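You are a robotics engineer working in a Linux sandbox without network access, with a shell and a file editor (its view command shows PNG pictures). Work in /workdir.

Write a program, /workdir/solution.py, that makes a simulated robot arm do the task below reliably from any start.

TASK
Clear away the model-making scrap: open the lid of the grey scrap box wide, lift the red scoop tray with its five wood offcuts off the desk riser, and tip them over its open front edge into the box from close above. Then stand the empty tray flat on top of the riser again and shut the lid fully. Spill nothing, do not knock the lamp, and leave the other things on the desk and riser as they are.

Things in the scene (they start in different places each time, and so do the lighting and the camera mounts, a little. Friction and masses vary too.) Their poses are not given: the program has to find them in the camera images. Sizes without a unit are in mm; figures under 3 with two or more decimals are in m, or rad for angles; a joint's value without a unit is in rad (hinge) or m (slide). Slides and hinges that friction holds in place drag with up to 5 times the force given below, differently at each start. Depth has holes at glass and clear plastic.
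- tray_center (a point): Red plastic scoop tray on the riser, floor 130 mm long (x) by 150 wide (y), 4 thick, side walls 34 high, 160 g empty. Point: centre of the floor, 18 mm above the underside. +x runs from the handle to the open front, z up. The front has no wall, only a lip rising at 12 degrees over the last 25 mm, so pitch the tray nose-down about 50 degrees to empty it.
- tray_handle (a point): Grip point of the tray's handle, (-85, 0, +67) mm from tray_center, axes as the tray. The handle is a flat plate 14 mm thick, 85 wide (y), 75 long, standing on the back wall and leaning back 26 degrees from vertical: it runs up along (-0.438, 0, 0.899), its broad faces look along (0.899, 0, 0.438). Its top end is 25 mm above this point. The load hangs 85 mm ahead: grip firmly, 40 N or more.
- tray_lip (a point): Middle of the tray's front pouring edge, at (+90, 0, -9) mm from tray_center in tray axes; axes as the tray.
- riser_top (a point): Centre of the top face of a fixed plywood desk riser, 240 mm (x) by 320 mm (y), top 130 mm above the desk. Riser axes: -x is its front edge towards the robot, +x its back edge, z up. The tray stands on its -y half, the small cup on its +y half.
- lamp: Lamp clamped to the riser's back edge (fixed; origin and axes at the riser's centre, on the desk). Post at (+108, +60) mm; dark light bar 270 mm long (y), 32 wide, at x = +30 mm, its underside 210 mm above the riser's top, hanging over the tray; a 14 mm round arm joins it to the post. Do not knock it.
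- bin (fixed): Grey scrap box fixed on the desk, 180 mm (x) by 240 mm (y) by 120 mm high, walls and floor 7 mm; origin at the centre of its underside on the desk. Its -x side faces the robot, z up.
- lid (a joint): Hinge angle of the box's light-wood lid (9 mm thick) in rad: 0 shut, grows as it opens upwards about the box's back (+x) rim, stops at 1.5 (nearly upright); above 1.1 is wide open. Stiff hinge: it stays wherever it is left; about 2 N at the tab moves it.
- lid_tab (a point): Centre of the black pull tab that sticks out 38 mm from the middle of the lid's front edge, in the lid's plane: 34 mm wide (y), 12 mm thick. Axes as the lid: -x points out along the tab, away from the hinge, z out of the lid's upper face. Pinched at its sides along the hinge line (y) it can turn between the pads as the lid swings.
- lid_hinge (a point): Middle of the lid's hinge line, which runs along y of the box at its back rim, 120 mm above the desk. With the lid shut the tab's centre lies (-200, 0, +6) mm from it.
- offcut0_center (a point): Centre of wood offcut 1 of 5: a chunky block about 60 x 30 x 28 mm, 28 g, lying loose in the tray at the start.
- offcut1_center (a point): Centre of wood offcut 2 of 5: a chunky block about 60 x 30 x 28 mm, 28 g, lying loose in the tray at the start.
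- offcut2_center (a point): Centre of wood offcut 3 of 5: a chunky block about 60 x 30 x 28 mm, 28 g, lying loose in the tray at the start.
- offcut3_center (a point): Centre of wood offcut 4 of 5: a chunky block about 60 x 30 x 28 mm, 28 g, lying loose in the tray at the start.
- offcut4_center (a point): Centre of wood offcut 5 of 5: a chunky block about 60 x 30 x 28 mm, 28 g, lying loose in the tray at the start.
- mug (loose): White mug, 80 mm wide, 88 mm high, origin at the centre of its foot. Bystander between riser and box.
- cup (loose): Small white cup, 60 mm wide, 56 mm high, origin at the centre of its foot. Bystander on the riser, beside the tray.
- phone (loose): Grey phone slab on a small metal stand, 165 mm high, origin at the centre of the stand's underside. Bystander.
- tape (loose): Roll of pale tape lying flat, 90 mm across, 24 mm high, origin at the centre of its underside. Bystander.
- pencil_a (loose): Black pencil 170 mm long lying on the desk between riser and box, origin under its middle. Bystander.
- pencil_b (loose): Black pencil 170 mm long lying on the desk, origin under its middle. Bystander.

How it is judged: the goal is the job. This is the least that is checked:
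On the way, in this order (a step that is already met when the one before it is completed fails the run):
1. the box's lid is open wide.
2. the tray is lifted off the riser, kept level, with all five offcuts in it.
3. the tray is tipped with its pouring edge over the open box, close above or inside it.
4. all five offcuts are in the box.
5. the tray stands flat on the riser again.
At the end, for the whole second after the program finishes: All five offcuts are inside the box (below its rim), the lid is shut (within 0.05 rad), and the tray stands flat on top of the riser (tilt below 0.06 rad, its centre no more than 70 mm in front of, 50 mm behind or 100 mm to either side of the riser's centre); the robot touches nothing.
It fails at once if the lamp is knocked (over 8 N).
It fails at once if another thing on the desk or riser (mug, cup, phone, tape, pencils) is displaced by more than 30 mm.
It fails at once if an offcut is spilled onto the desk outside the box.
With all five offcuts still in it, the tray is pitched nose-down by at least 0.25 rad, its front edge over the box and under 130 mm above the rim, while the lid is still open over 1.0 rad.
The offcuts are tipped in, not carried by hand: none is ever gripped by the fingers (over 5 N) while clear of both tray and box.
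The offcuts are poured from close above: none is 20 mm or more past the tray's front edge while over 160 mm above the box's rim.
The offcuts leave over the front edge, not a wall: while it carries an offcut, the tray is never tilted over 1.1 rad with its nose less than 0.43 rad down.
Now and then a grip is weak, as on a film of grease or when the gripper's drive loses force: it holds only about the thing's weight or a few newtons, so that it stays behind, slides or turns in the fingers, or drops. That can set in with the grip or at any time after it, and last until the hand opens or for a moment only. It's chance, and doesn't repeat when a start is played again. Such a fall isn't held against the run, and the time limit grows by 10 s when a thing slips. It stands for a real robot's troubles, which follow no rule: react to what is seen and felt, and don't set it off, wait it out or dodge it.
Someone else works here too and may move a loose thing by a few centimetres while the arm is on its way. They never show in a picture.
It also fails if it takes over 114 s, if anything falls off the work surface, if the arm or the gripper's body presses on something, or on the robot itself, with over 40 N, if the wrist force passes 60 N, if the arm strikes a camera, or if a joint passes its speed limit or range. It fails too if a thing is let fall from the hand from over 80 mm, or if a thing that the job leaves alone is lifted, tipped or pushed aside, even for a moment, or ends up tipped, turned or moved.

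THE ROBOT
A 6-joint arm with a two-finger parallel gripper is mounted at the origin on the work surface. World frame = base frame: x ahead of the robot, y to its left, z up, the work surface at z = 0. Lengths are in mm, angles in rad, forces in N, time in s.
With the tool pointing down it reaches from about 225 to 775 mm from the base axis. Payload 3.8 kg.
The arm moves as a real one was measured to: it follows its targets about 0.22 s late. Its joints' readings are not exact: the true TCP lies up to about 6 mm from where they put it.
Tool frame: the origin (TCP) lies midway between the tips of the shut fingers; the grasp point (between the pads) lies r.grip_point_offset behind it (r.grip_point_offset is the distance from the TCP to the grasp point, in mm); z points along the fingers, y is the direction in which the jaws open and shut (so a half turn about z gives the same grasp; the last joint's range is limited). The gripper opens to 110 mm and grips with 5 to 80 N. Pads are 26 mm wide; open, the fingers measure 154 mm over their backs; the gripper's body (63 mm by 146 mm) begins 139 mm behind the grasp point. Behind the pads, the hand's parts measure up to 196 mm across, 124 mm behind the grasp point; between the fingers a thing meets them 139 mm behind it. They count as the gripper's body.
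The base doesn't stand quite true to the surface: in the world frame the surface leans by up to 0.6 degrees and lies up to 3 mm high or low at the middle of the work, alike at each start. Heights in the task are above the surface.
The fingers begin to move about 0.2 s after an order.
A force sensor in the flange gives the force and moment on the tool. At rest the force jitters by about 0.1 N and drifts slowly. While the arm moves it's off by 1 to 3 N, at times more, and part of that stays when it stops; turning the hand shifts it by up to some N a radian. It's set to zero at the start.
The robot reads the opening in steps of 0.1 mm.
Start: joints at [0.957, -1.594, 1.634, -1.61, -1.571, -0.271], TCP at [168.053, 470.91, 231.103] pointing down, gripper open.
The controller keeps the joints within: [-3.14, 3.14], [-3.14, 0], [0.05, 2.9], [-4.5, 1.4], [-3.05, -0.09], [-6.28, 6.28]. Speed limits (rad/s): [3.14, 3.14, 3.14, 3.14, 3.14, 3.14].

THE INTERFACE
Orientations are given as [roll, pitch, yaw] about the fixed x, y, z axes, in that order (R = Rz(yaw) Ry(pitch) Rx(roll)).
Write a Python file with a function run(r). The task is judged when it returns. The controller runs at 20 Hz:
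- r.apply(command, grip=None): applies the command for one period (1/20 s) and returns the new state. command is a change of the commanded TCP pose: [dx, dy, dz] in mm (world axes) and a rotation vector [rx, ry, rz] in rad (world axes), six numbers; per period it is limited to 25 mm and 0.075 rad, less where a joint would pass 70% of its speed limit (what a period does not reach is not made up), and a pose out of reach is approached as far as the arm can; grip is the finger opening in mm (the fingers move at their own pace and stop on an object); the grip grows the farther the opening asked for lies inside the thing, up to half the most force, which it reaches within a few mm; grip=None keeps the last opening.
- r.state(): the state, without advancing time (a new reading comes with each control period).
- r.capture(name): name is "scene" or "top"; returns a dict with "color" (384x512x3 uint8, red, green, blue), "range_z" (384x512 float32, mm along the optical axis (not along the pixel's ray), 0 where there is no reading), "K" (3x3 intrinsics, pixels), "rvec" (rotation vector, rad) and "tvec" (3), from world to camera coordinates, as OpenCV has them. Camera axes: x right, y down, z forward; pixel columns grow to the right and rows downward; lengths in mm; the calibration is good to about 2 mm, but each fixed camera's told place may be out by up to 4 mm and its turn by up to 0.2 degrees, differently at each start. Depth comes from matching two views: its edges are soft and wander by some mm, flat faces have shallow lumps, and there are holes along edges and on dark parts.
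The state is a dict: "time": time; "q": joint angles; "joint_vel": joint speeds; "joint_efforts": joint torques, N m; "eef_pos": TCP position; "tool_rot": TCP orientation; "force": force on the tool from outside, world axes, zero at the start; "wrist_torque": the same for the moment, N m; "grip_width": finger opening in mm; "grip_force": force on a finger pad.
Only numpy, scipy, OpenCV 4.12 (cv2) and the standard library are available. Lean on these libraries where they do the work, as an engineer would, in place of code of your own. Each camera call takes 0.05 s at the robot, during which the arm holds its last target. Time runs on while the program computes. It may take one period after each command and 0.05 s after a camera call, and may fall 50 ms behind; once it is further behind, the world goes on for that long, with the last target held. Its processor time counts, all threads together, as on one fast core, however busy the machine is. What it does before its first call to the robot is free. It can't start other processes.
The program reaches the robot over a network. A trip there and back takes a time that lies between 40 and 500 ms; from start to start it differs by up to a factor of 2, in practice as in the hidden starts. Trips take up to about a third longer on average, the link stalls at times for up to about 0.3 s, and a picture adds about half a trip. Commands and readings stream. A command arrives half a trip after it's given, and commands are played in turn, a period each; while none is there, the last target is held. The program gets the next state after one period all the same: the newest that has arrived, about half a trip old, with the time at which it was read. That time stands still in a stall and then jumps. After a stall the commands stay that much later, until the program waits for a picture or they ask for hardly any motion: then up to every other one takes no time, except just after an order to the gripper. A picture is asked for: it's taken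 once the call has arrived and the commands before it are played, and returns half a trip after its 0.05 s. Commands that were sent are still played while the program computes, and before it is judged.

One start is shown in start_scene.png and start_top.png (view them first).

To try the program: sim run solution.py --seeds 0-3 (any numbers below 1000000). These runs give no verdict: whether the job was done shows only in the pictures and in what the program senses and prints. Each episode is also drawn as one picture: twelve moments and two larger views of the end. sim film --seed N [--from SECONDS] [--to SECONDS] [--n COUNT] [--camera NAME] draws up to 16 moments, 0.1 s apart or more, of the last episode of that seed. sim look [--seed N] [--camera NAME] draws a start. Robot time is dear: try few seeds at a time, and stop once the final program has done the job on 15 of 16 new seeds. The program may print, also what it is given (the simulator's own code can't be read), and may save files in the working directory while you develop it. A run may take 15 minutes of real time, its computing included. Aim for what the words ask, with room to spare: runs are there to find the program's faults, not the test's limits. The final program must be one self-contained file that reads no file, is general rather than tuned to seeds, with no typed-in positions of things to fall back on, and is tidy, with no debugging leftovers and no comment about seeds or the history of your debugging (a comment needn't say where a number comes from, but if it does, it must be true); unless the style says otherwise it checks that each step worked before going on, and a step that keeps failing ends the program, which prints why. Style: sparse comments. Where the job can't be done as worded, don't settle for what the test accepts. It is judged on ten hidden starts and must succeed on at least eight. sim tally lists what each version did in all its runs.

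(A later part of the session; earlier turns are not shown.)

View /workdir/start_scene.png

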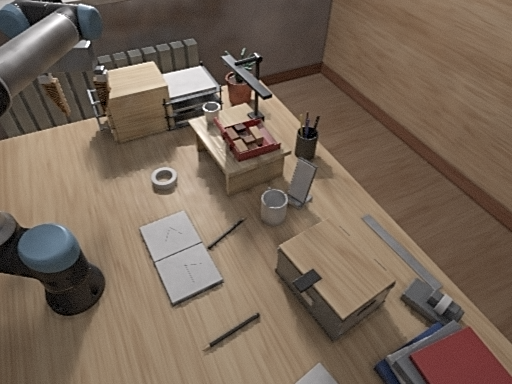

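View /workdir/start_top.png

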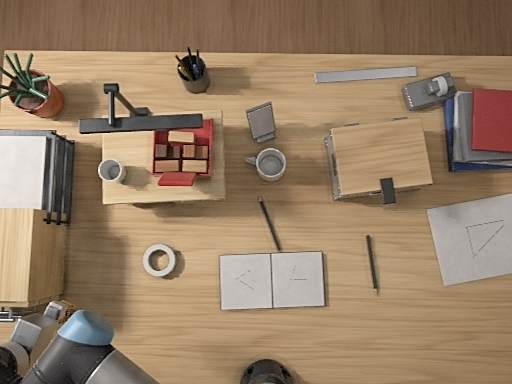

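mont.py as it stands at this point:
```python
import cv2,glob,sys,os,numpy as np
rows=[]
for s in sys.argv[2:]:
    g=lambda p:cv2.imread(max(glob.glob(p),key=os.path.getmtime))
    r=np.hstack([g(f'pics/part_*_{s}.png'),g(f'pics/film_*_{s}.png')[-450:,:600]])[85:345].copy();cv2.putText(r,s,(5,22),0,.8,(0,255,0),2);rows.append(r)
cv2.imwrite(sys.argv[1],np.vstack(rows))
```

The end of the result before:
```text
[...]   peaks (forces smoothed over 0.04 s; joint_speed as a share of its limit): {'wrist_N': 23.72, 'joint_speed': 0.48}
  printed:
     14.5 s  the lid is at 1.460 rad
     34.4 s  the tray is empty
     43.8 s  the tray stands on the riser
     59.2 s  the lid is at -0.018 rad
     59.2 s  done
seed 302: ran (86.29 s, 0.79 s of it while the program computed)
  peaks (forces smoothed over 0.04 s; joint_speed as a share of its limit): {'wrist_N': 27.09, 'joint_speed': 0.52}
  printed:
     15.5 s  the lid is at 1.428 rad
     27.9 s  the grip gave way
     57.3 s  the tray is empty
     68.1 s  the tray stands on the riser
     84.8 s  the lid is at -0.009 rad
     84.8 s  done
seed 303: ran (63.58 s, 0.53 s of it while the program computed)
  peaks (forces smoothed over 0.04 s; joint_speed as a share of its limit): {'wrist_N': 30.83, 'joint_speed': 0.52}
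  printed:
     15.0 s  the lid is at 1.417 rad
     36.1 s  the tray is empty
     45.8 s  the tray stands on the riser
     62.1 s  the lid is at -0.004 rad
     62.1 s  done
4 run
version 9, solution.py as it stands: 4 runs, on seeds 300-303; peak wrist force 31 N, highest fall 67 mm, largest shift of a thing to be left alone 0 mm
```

```bash
cd /workdir; sim run solution.py --seeds 304-309 | grep -v drawn; sim run solution.py --seeds 310-315 | grep -v drawn; sim tally | tail -1; f=$(sim film --seed 302 --from 26.5 --to 37.5 --n 12 --camera scene | cut -d' ' -f2); cp $f pics/d.png
```

View /workdir/pics/d.png

```text
seed 304: ran (78.37 s, 0.77 s of it while the program computed)
  peaks (forces smoothed over 0.04 s; joint_speed as a share of its limit): {'wrist_N': 23.96, 'joint_speed': 0.5}
  printed:
     14.7 s  the lid is at 1.422 rad
     21.5 s  the grip on the handle is not firm
     27.8 s  the grip gave way
     51.3 s  the tray is empty
     61.0 s  the tray stands on the riser
     76.9 s  the lid is at 0.003 rad
     76.9 s  done
seed 305: ran (66.72 s, 0.61 s of it while the program computed)
  peaks (forces smoothed over 0.04 s; joint_speed as a share of its limit): {'wrist_N': 26.38, 'joint_speed': 0.51}
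  printed:
     15.5 s  the lid is at 1.403 rad
     37.3 s  the tray is empty
     47.7 s  the tray stands on the riser
     65.2 s  the lid is at -0.012 rad
     65.2 s  done
seed 306: ran (63.66 s, 0.5 s of it while the program computed)
  peaks (forces smoothed over 0.04 s; joint_speed as a share of its limit): {'wrist_N': 28.4, 'joint_speed': 0.5}
  printed:
     14.9 s  the lid is at 1.403 rad
     35.7 s  the tray is empty
     45.4 s  the tray stands on the riser
     62.2 s  the lid is at -0.007 rad
     62.2 s  done
seed 307: ran (62.86 s, 0.57 s of it while the program computed)
  peaks (forces smoothed over 0.04 s; joint_speed as a share of its limit): {'wrist_N': 27.83, 'joint_speed': 0.4}
  printed:
     15.3 s  the lid is at 1.379 rad
     35.3 s  the tray is empty
     44.6 s  the tray stands on the riser
     61.4 s  the lid is at -0.005 rad
     61.4 s  done
seed 308: ran (64.83 s, 0.33 s of it while the program computed)
  peaks (forces smoothed over 0.04 s; joint_speed as a share of its limit): {'wrist_N': 29.33, 'joint_speed': 0.51}
  printed:
     15.1 s  the lid is at 1.423 rad
     36.7 s  the tray is empty
     46.8 s  the tray stands on the riser
     63.4 s  the lid is at -0.009 rad
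     63.4 s  done
seed 309: ran (65.78 s, 0.55 s of it while the program computed)
  peaks (forces smoothed over 0.04 s; joint_speed as a share of its limit): {'wrist_N': 29.17, 'joint_speed': 0.49}
  printed:
     15.2 s  the lid is at 1.390 rad
     36.7 s  the tray is empty
     46.8 s  the tray stands on the riser
     64.2 s  the lid is at -0.007 rad
     64.2 s  done
6 run
seed 310: ran (64.02 s, 0.38 s of it while the program computed)
  peaks (forces smoothed over 0.04 s; joint_speed as a share of its limit): {'wrist_N': 31.6, 'joint_speed': 0.39}
  printed:
     15.2 s  the lid is at 1.394 rad
     36.1 s  the tray is empty
     45.9 s  the tray stands on the riser
     62.5 s  the lid is at -0.004 rad
     62.5 s  done
seed 311: ran (62.11 s, 0.42 s of it while the program computed)
  peaks (forces smoothed over 0.04 s; joint_speed as a share of its limit): {'wrist_N': 32.5, 'joint_speed': 0.35}
  printed:
     15.0 s  the lid is at 1.400 rad
     35.0 s  the tray is empty
     44.3 s  the tray stands on the riser
     60.7 s  the lid is at -0.004 rad
     60.7 s  done
seed 312: ran (63.48 s, 0.48 s of it while the program computed)
  peaks (forces smoothed over 0.04 s; joint_speed as a share of its limit): {'wrist_N': 27.46, 'joint_speed': 0.51}
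  printed:
     15.3 s  the lid is at 1.438 rad
     36.2 s  the tray is empty
     46.1 s  the tray stands on the riser
     62.0 s  the lid is at -0.010 rad
     62.0 s  done
seed 313: ran (72.63 s, 1.79 s of it while the program computed)
  peaks (forces smoothed over 0.04 s; joint_speed as a share of its limit): {'wrist_N': 27.34, 'joint_speed': 0.37}
  printed:
     16.4 s  the lid is at 1.390 rad
     42.4 s  the tray is empty
     52.7 s  the tray stands on the riser
     71.1 s  the lid is at -0.015 rad
     71.1 s  done
seed 314: ran (66.91 s, 0.46 s of it while the program computed)
  peaks (forces smoothed over 0.04 s; joint_speed as a share of its limit): {'wrist_N': 26.23, 'joint_speed': 0.51}
  printed:
     15.3 s  the lid is at 1.416 rad
     37.4 s  the tray is empty
     48.0 s  the tray stands on the riser
     65.4 s  the lid is at -0.014 rad
     65.4 s  done
seed 315: ran (66.84 s, 0.51 s of it while the program computed)
  peaks (forces smoothed over 0.04 s; joint_speed as a share of its limit): {'wrist_N': 29.5, 'joint_speed': 0.37}
  printed:
     16.1 s  the lid is at 1.426 rad
     38.5 s  the tray is empty
     49.2 s  the tray stands on the riser
     65.2 s  the lid is at -0.003 rad
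     65.2 s  done
6 run
version 9, solution.py as it stands: 16 runs, on seeds 300-315; peak wrist force 32 N, highest fall 72 mm, largest shift of a thing to be left alone 0 mm
```

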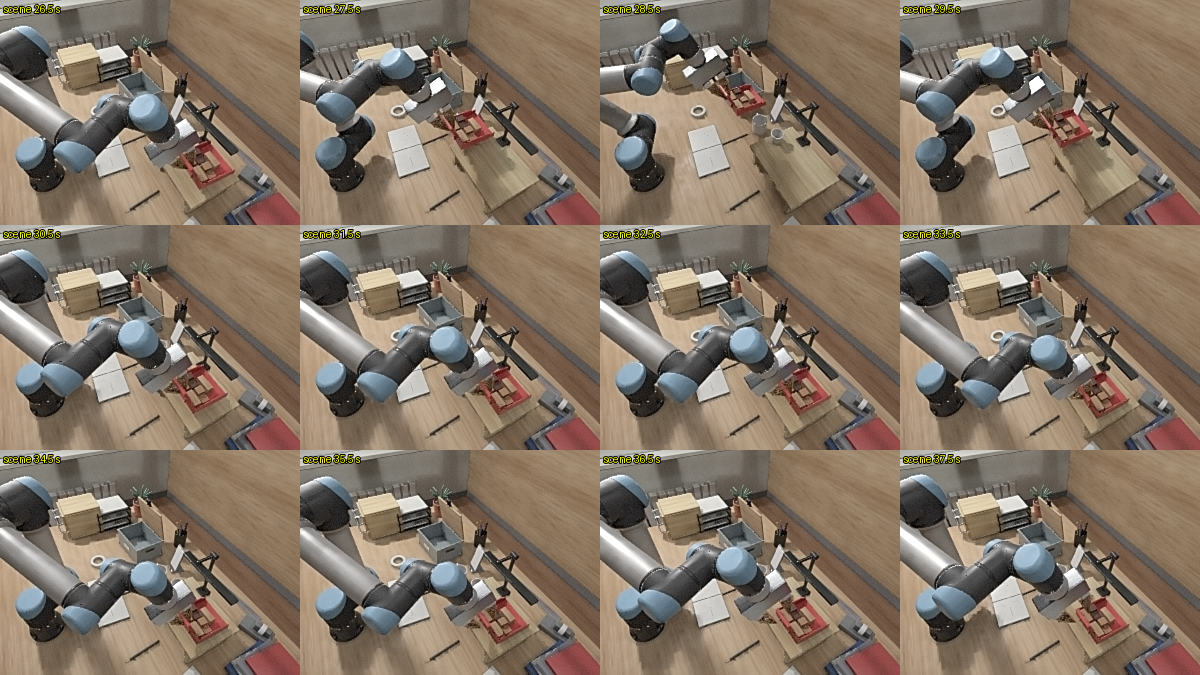

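```bash
cd /workdir; f=$(sim film --seed 313 --from 17 --to 28 --n 12 --camera top | cut -d' ' -f2); cp $f pics/d.png; for s in $(seq 300 315); do t=44; case $s in 302) t=66;; 304) t=59;; 313) t=51;; esac; sim film --seed $s --from 0 --to $t --n 2 --camera top >/dev/null; done; python3 mont.py pics/a.png 300 301 302 303 304 305; python3 mont.py pics/b.png 306 307 308 309 310; python3 mont.py pics/c.png 311 312 313 314 315
```

View /workdir/pics/d.png

View /workdir/pics/a.png

View /workdir/pics/b.png

View /workdir/pics/c.png

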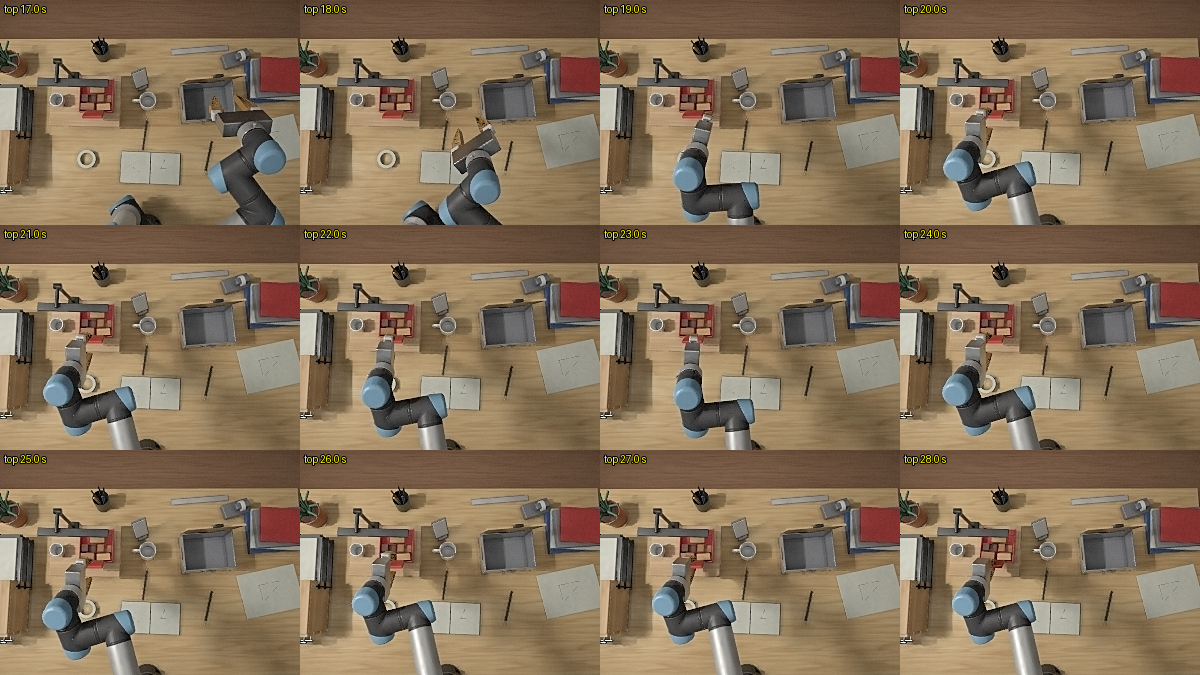

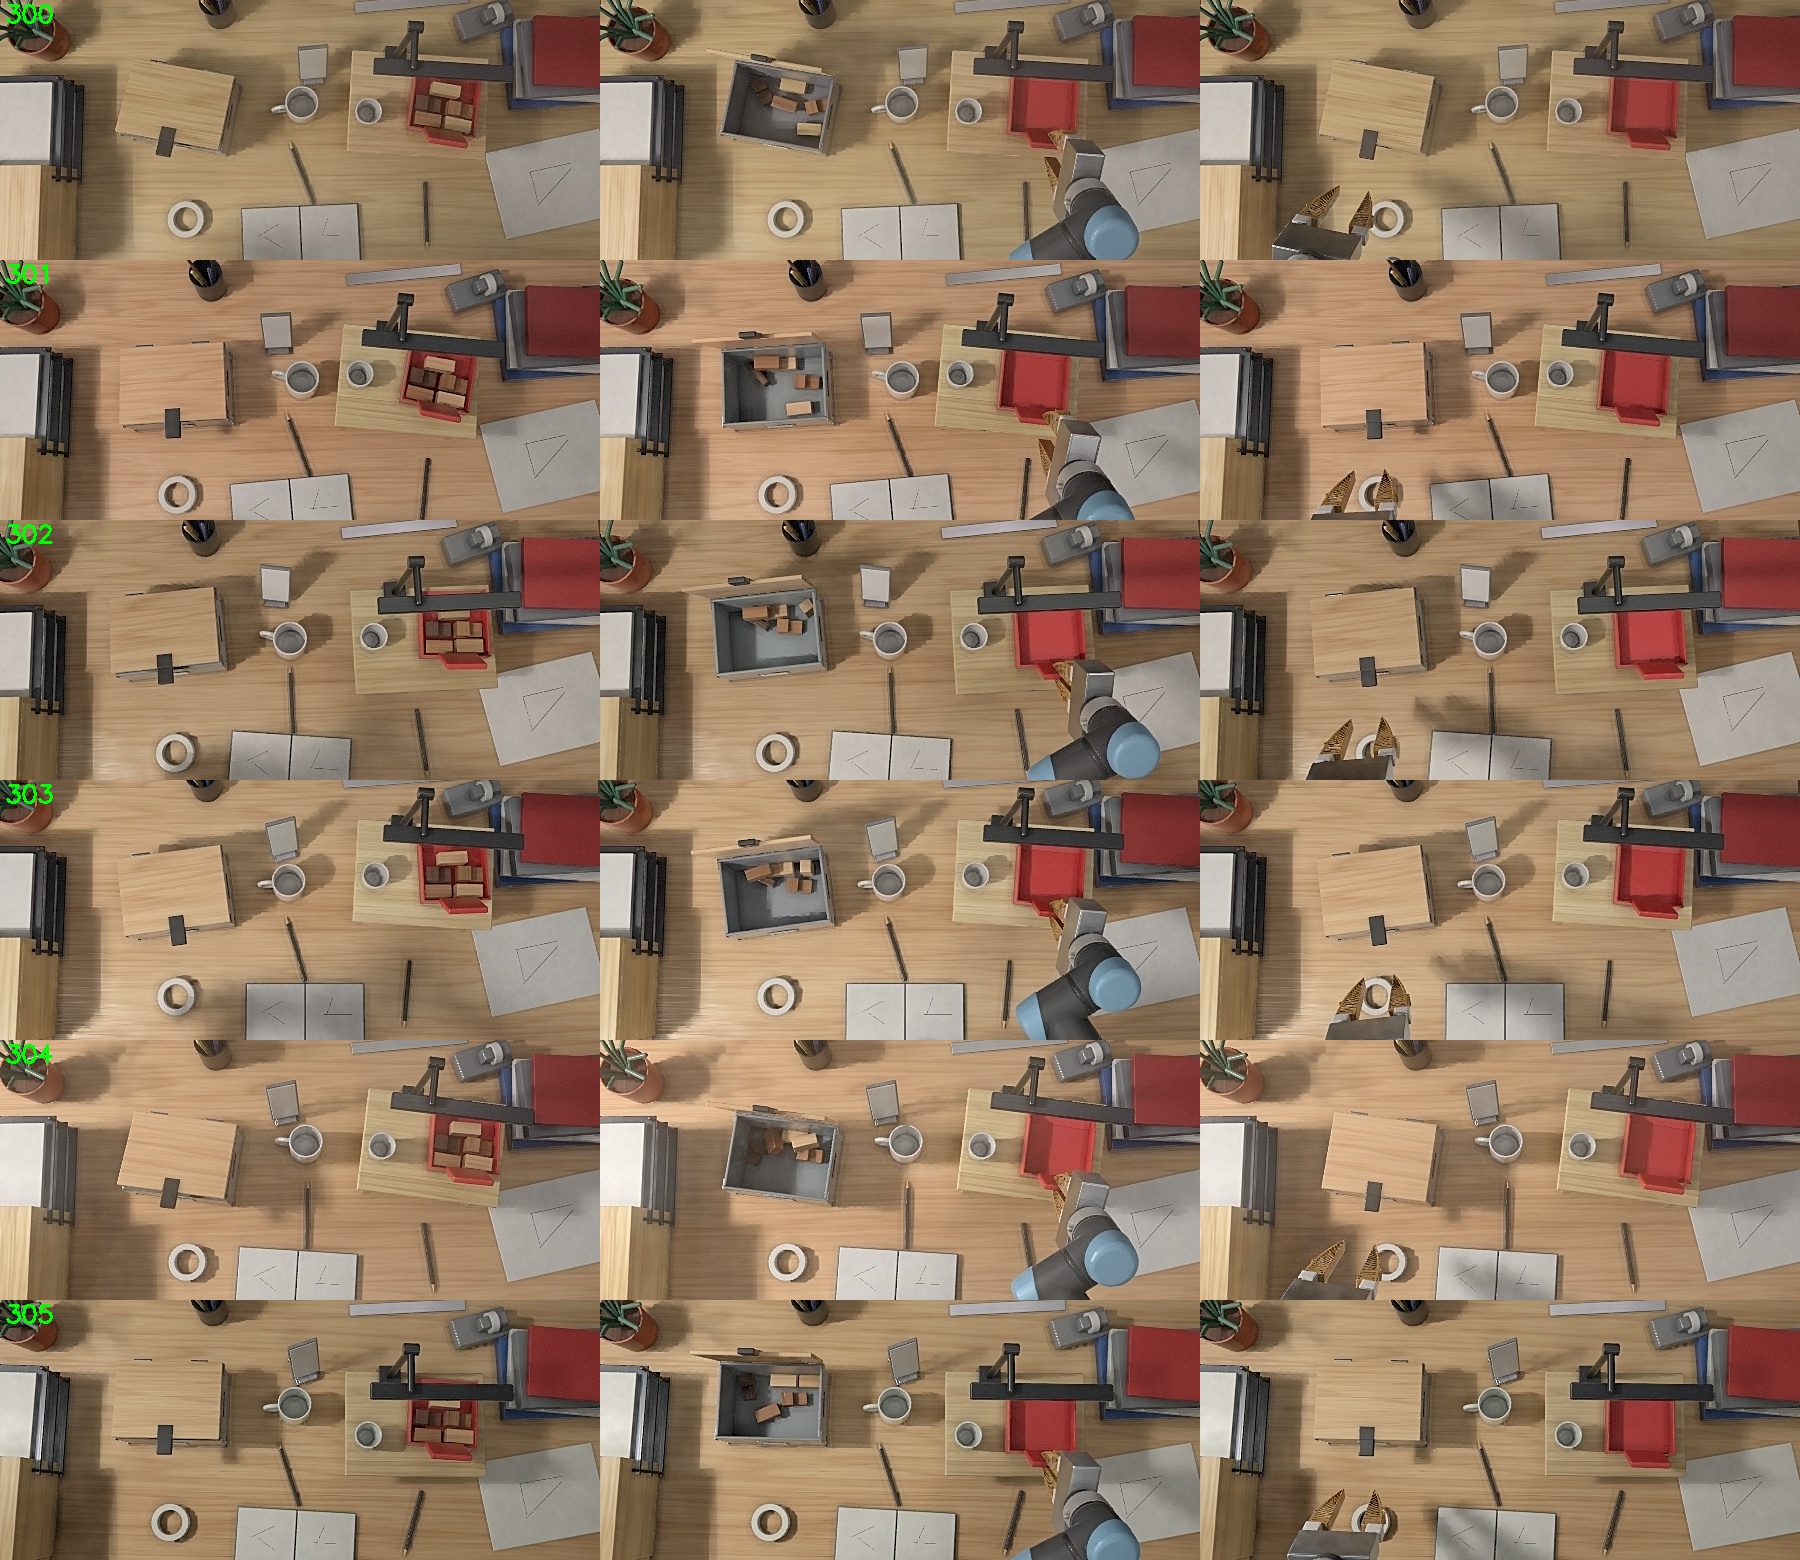

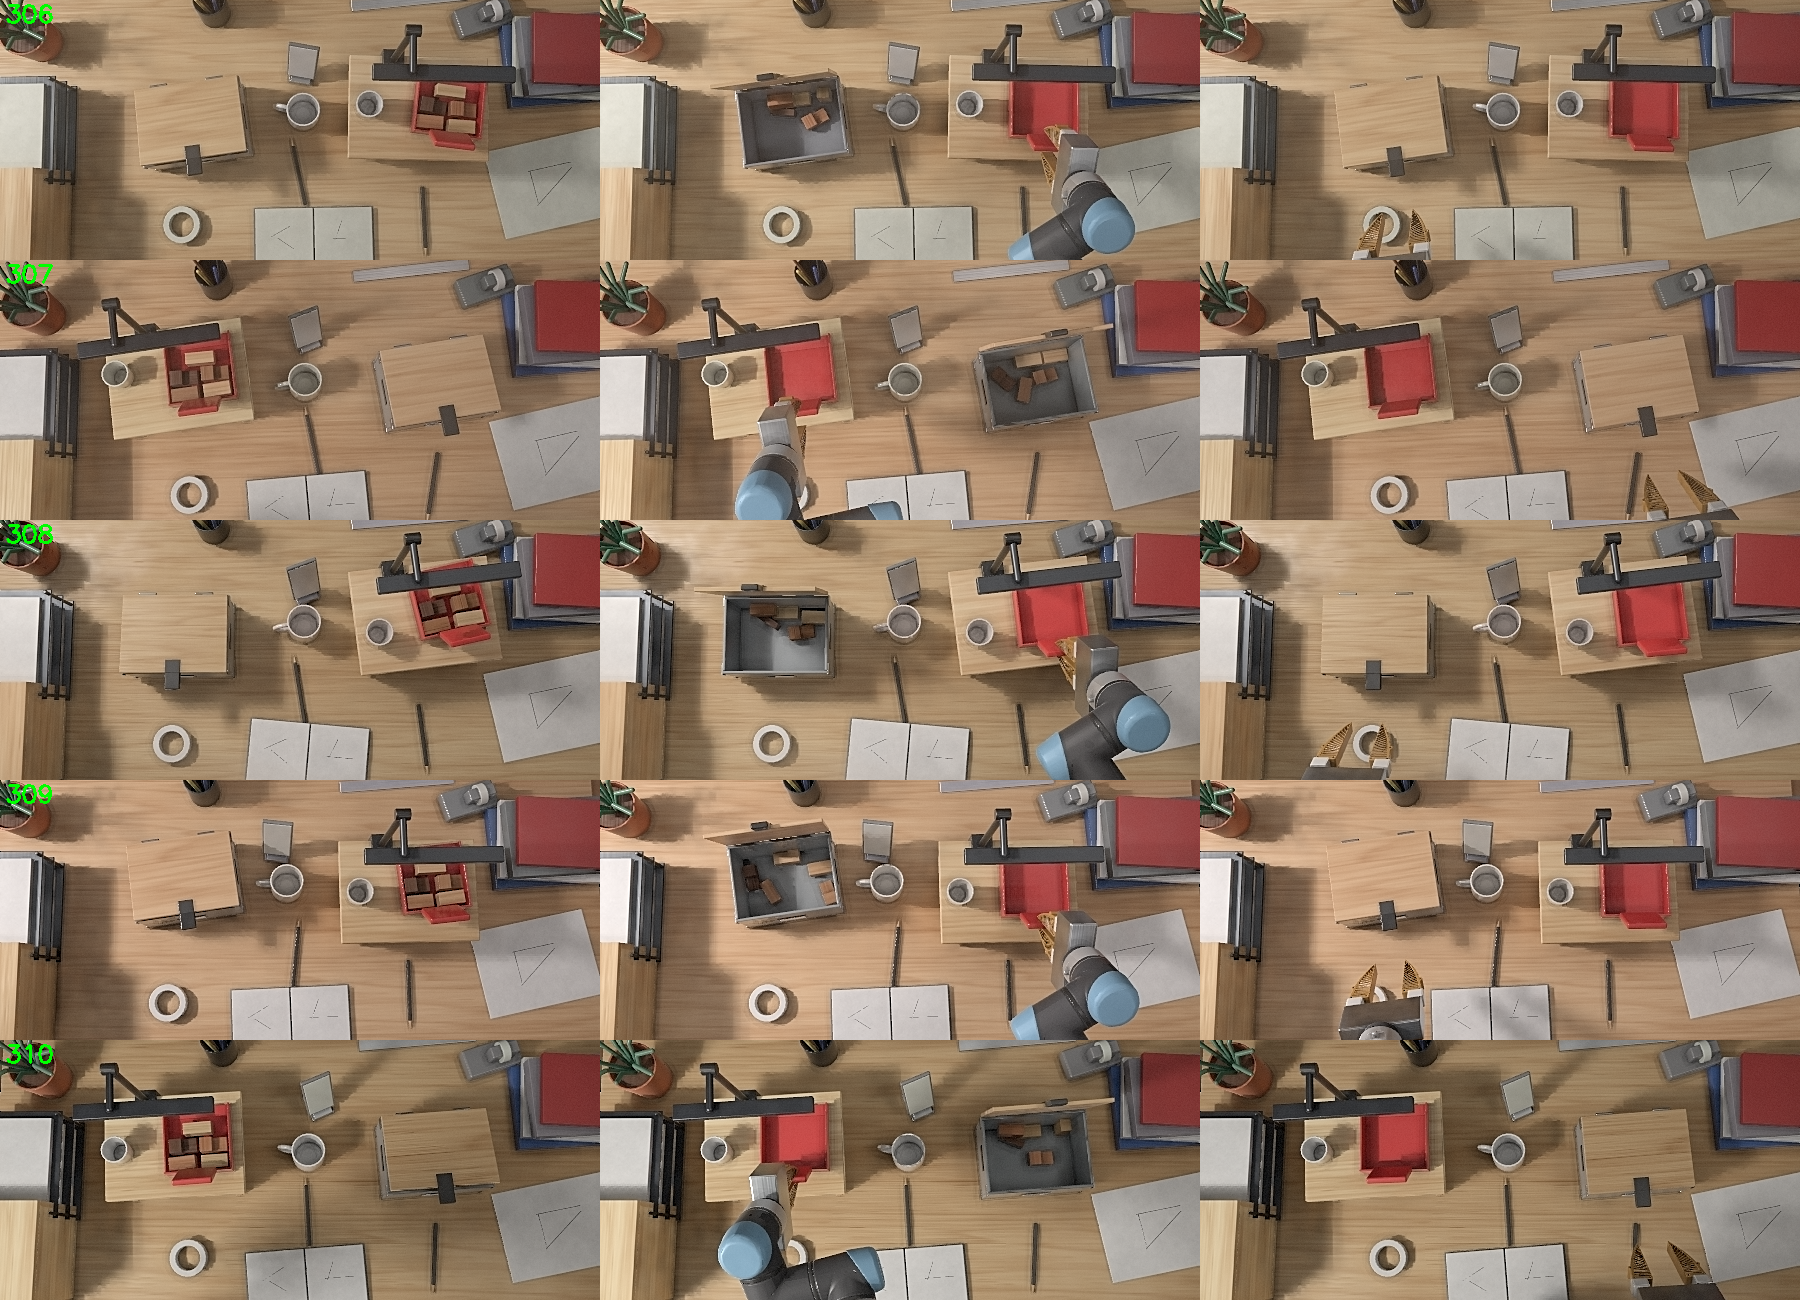

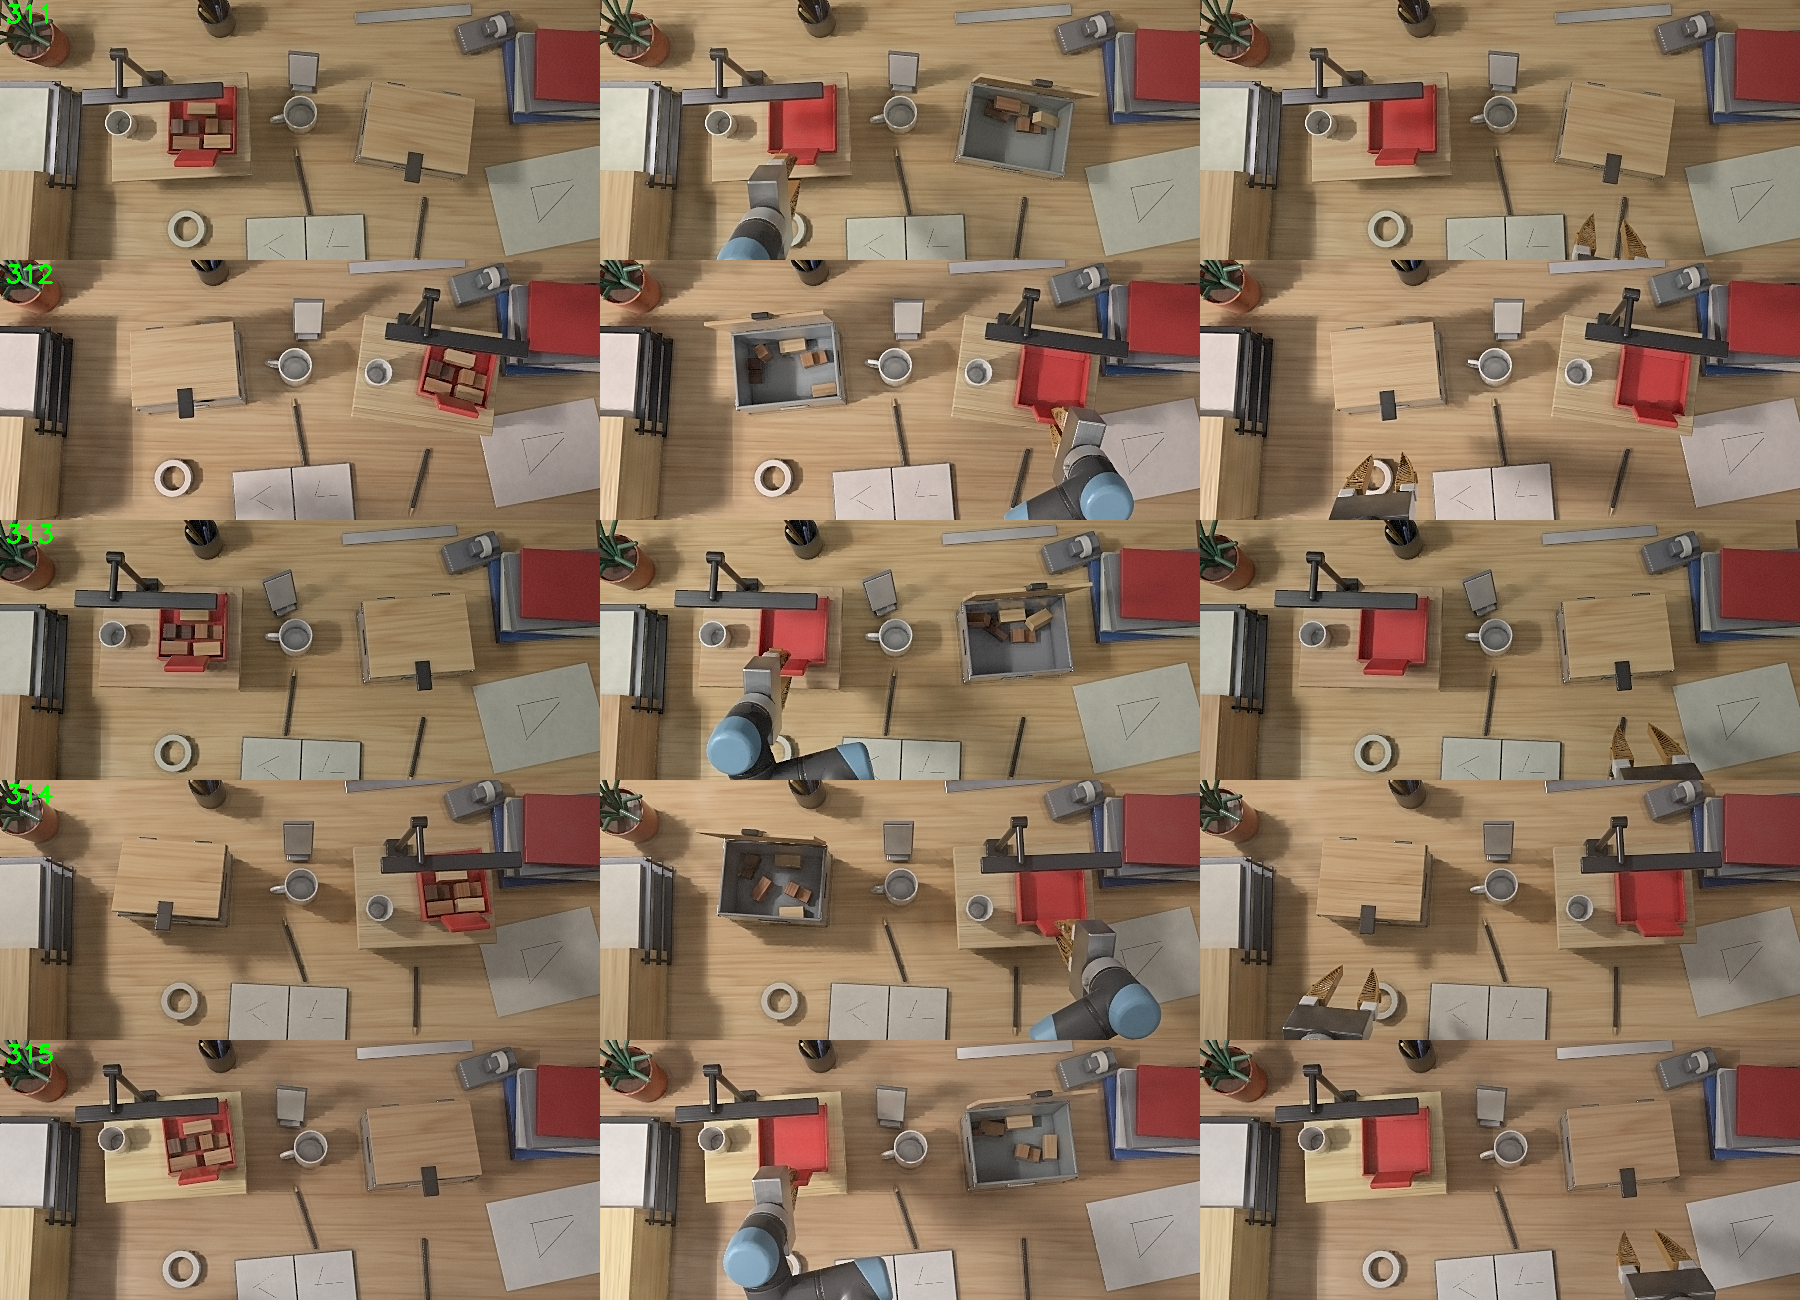

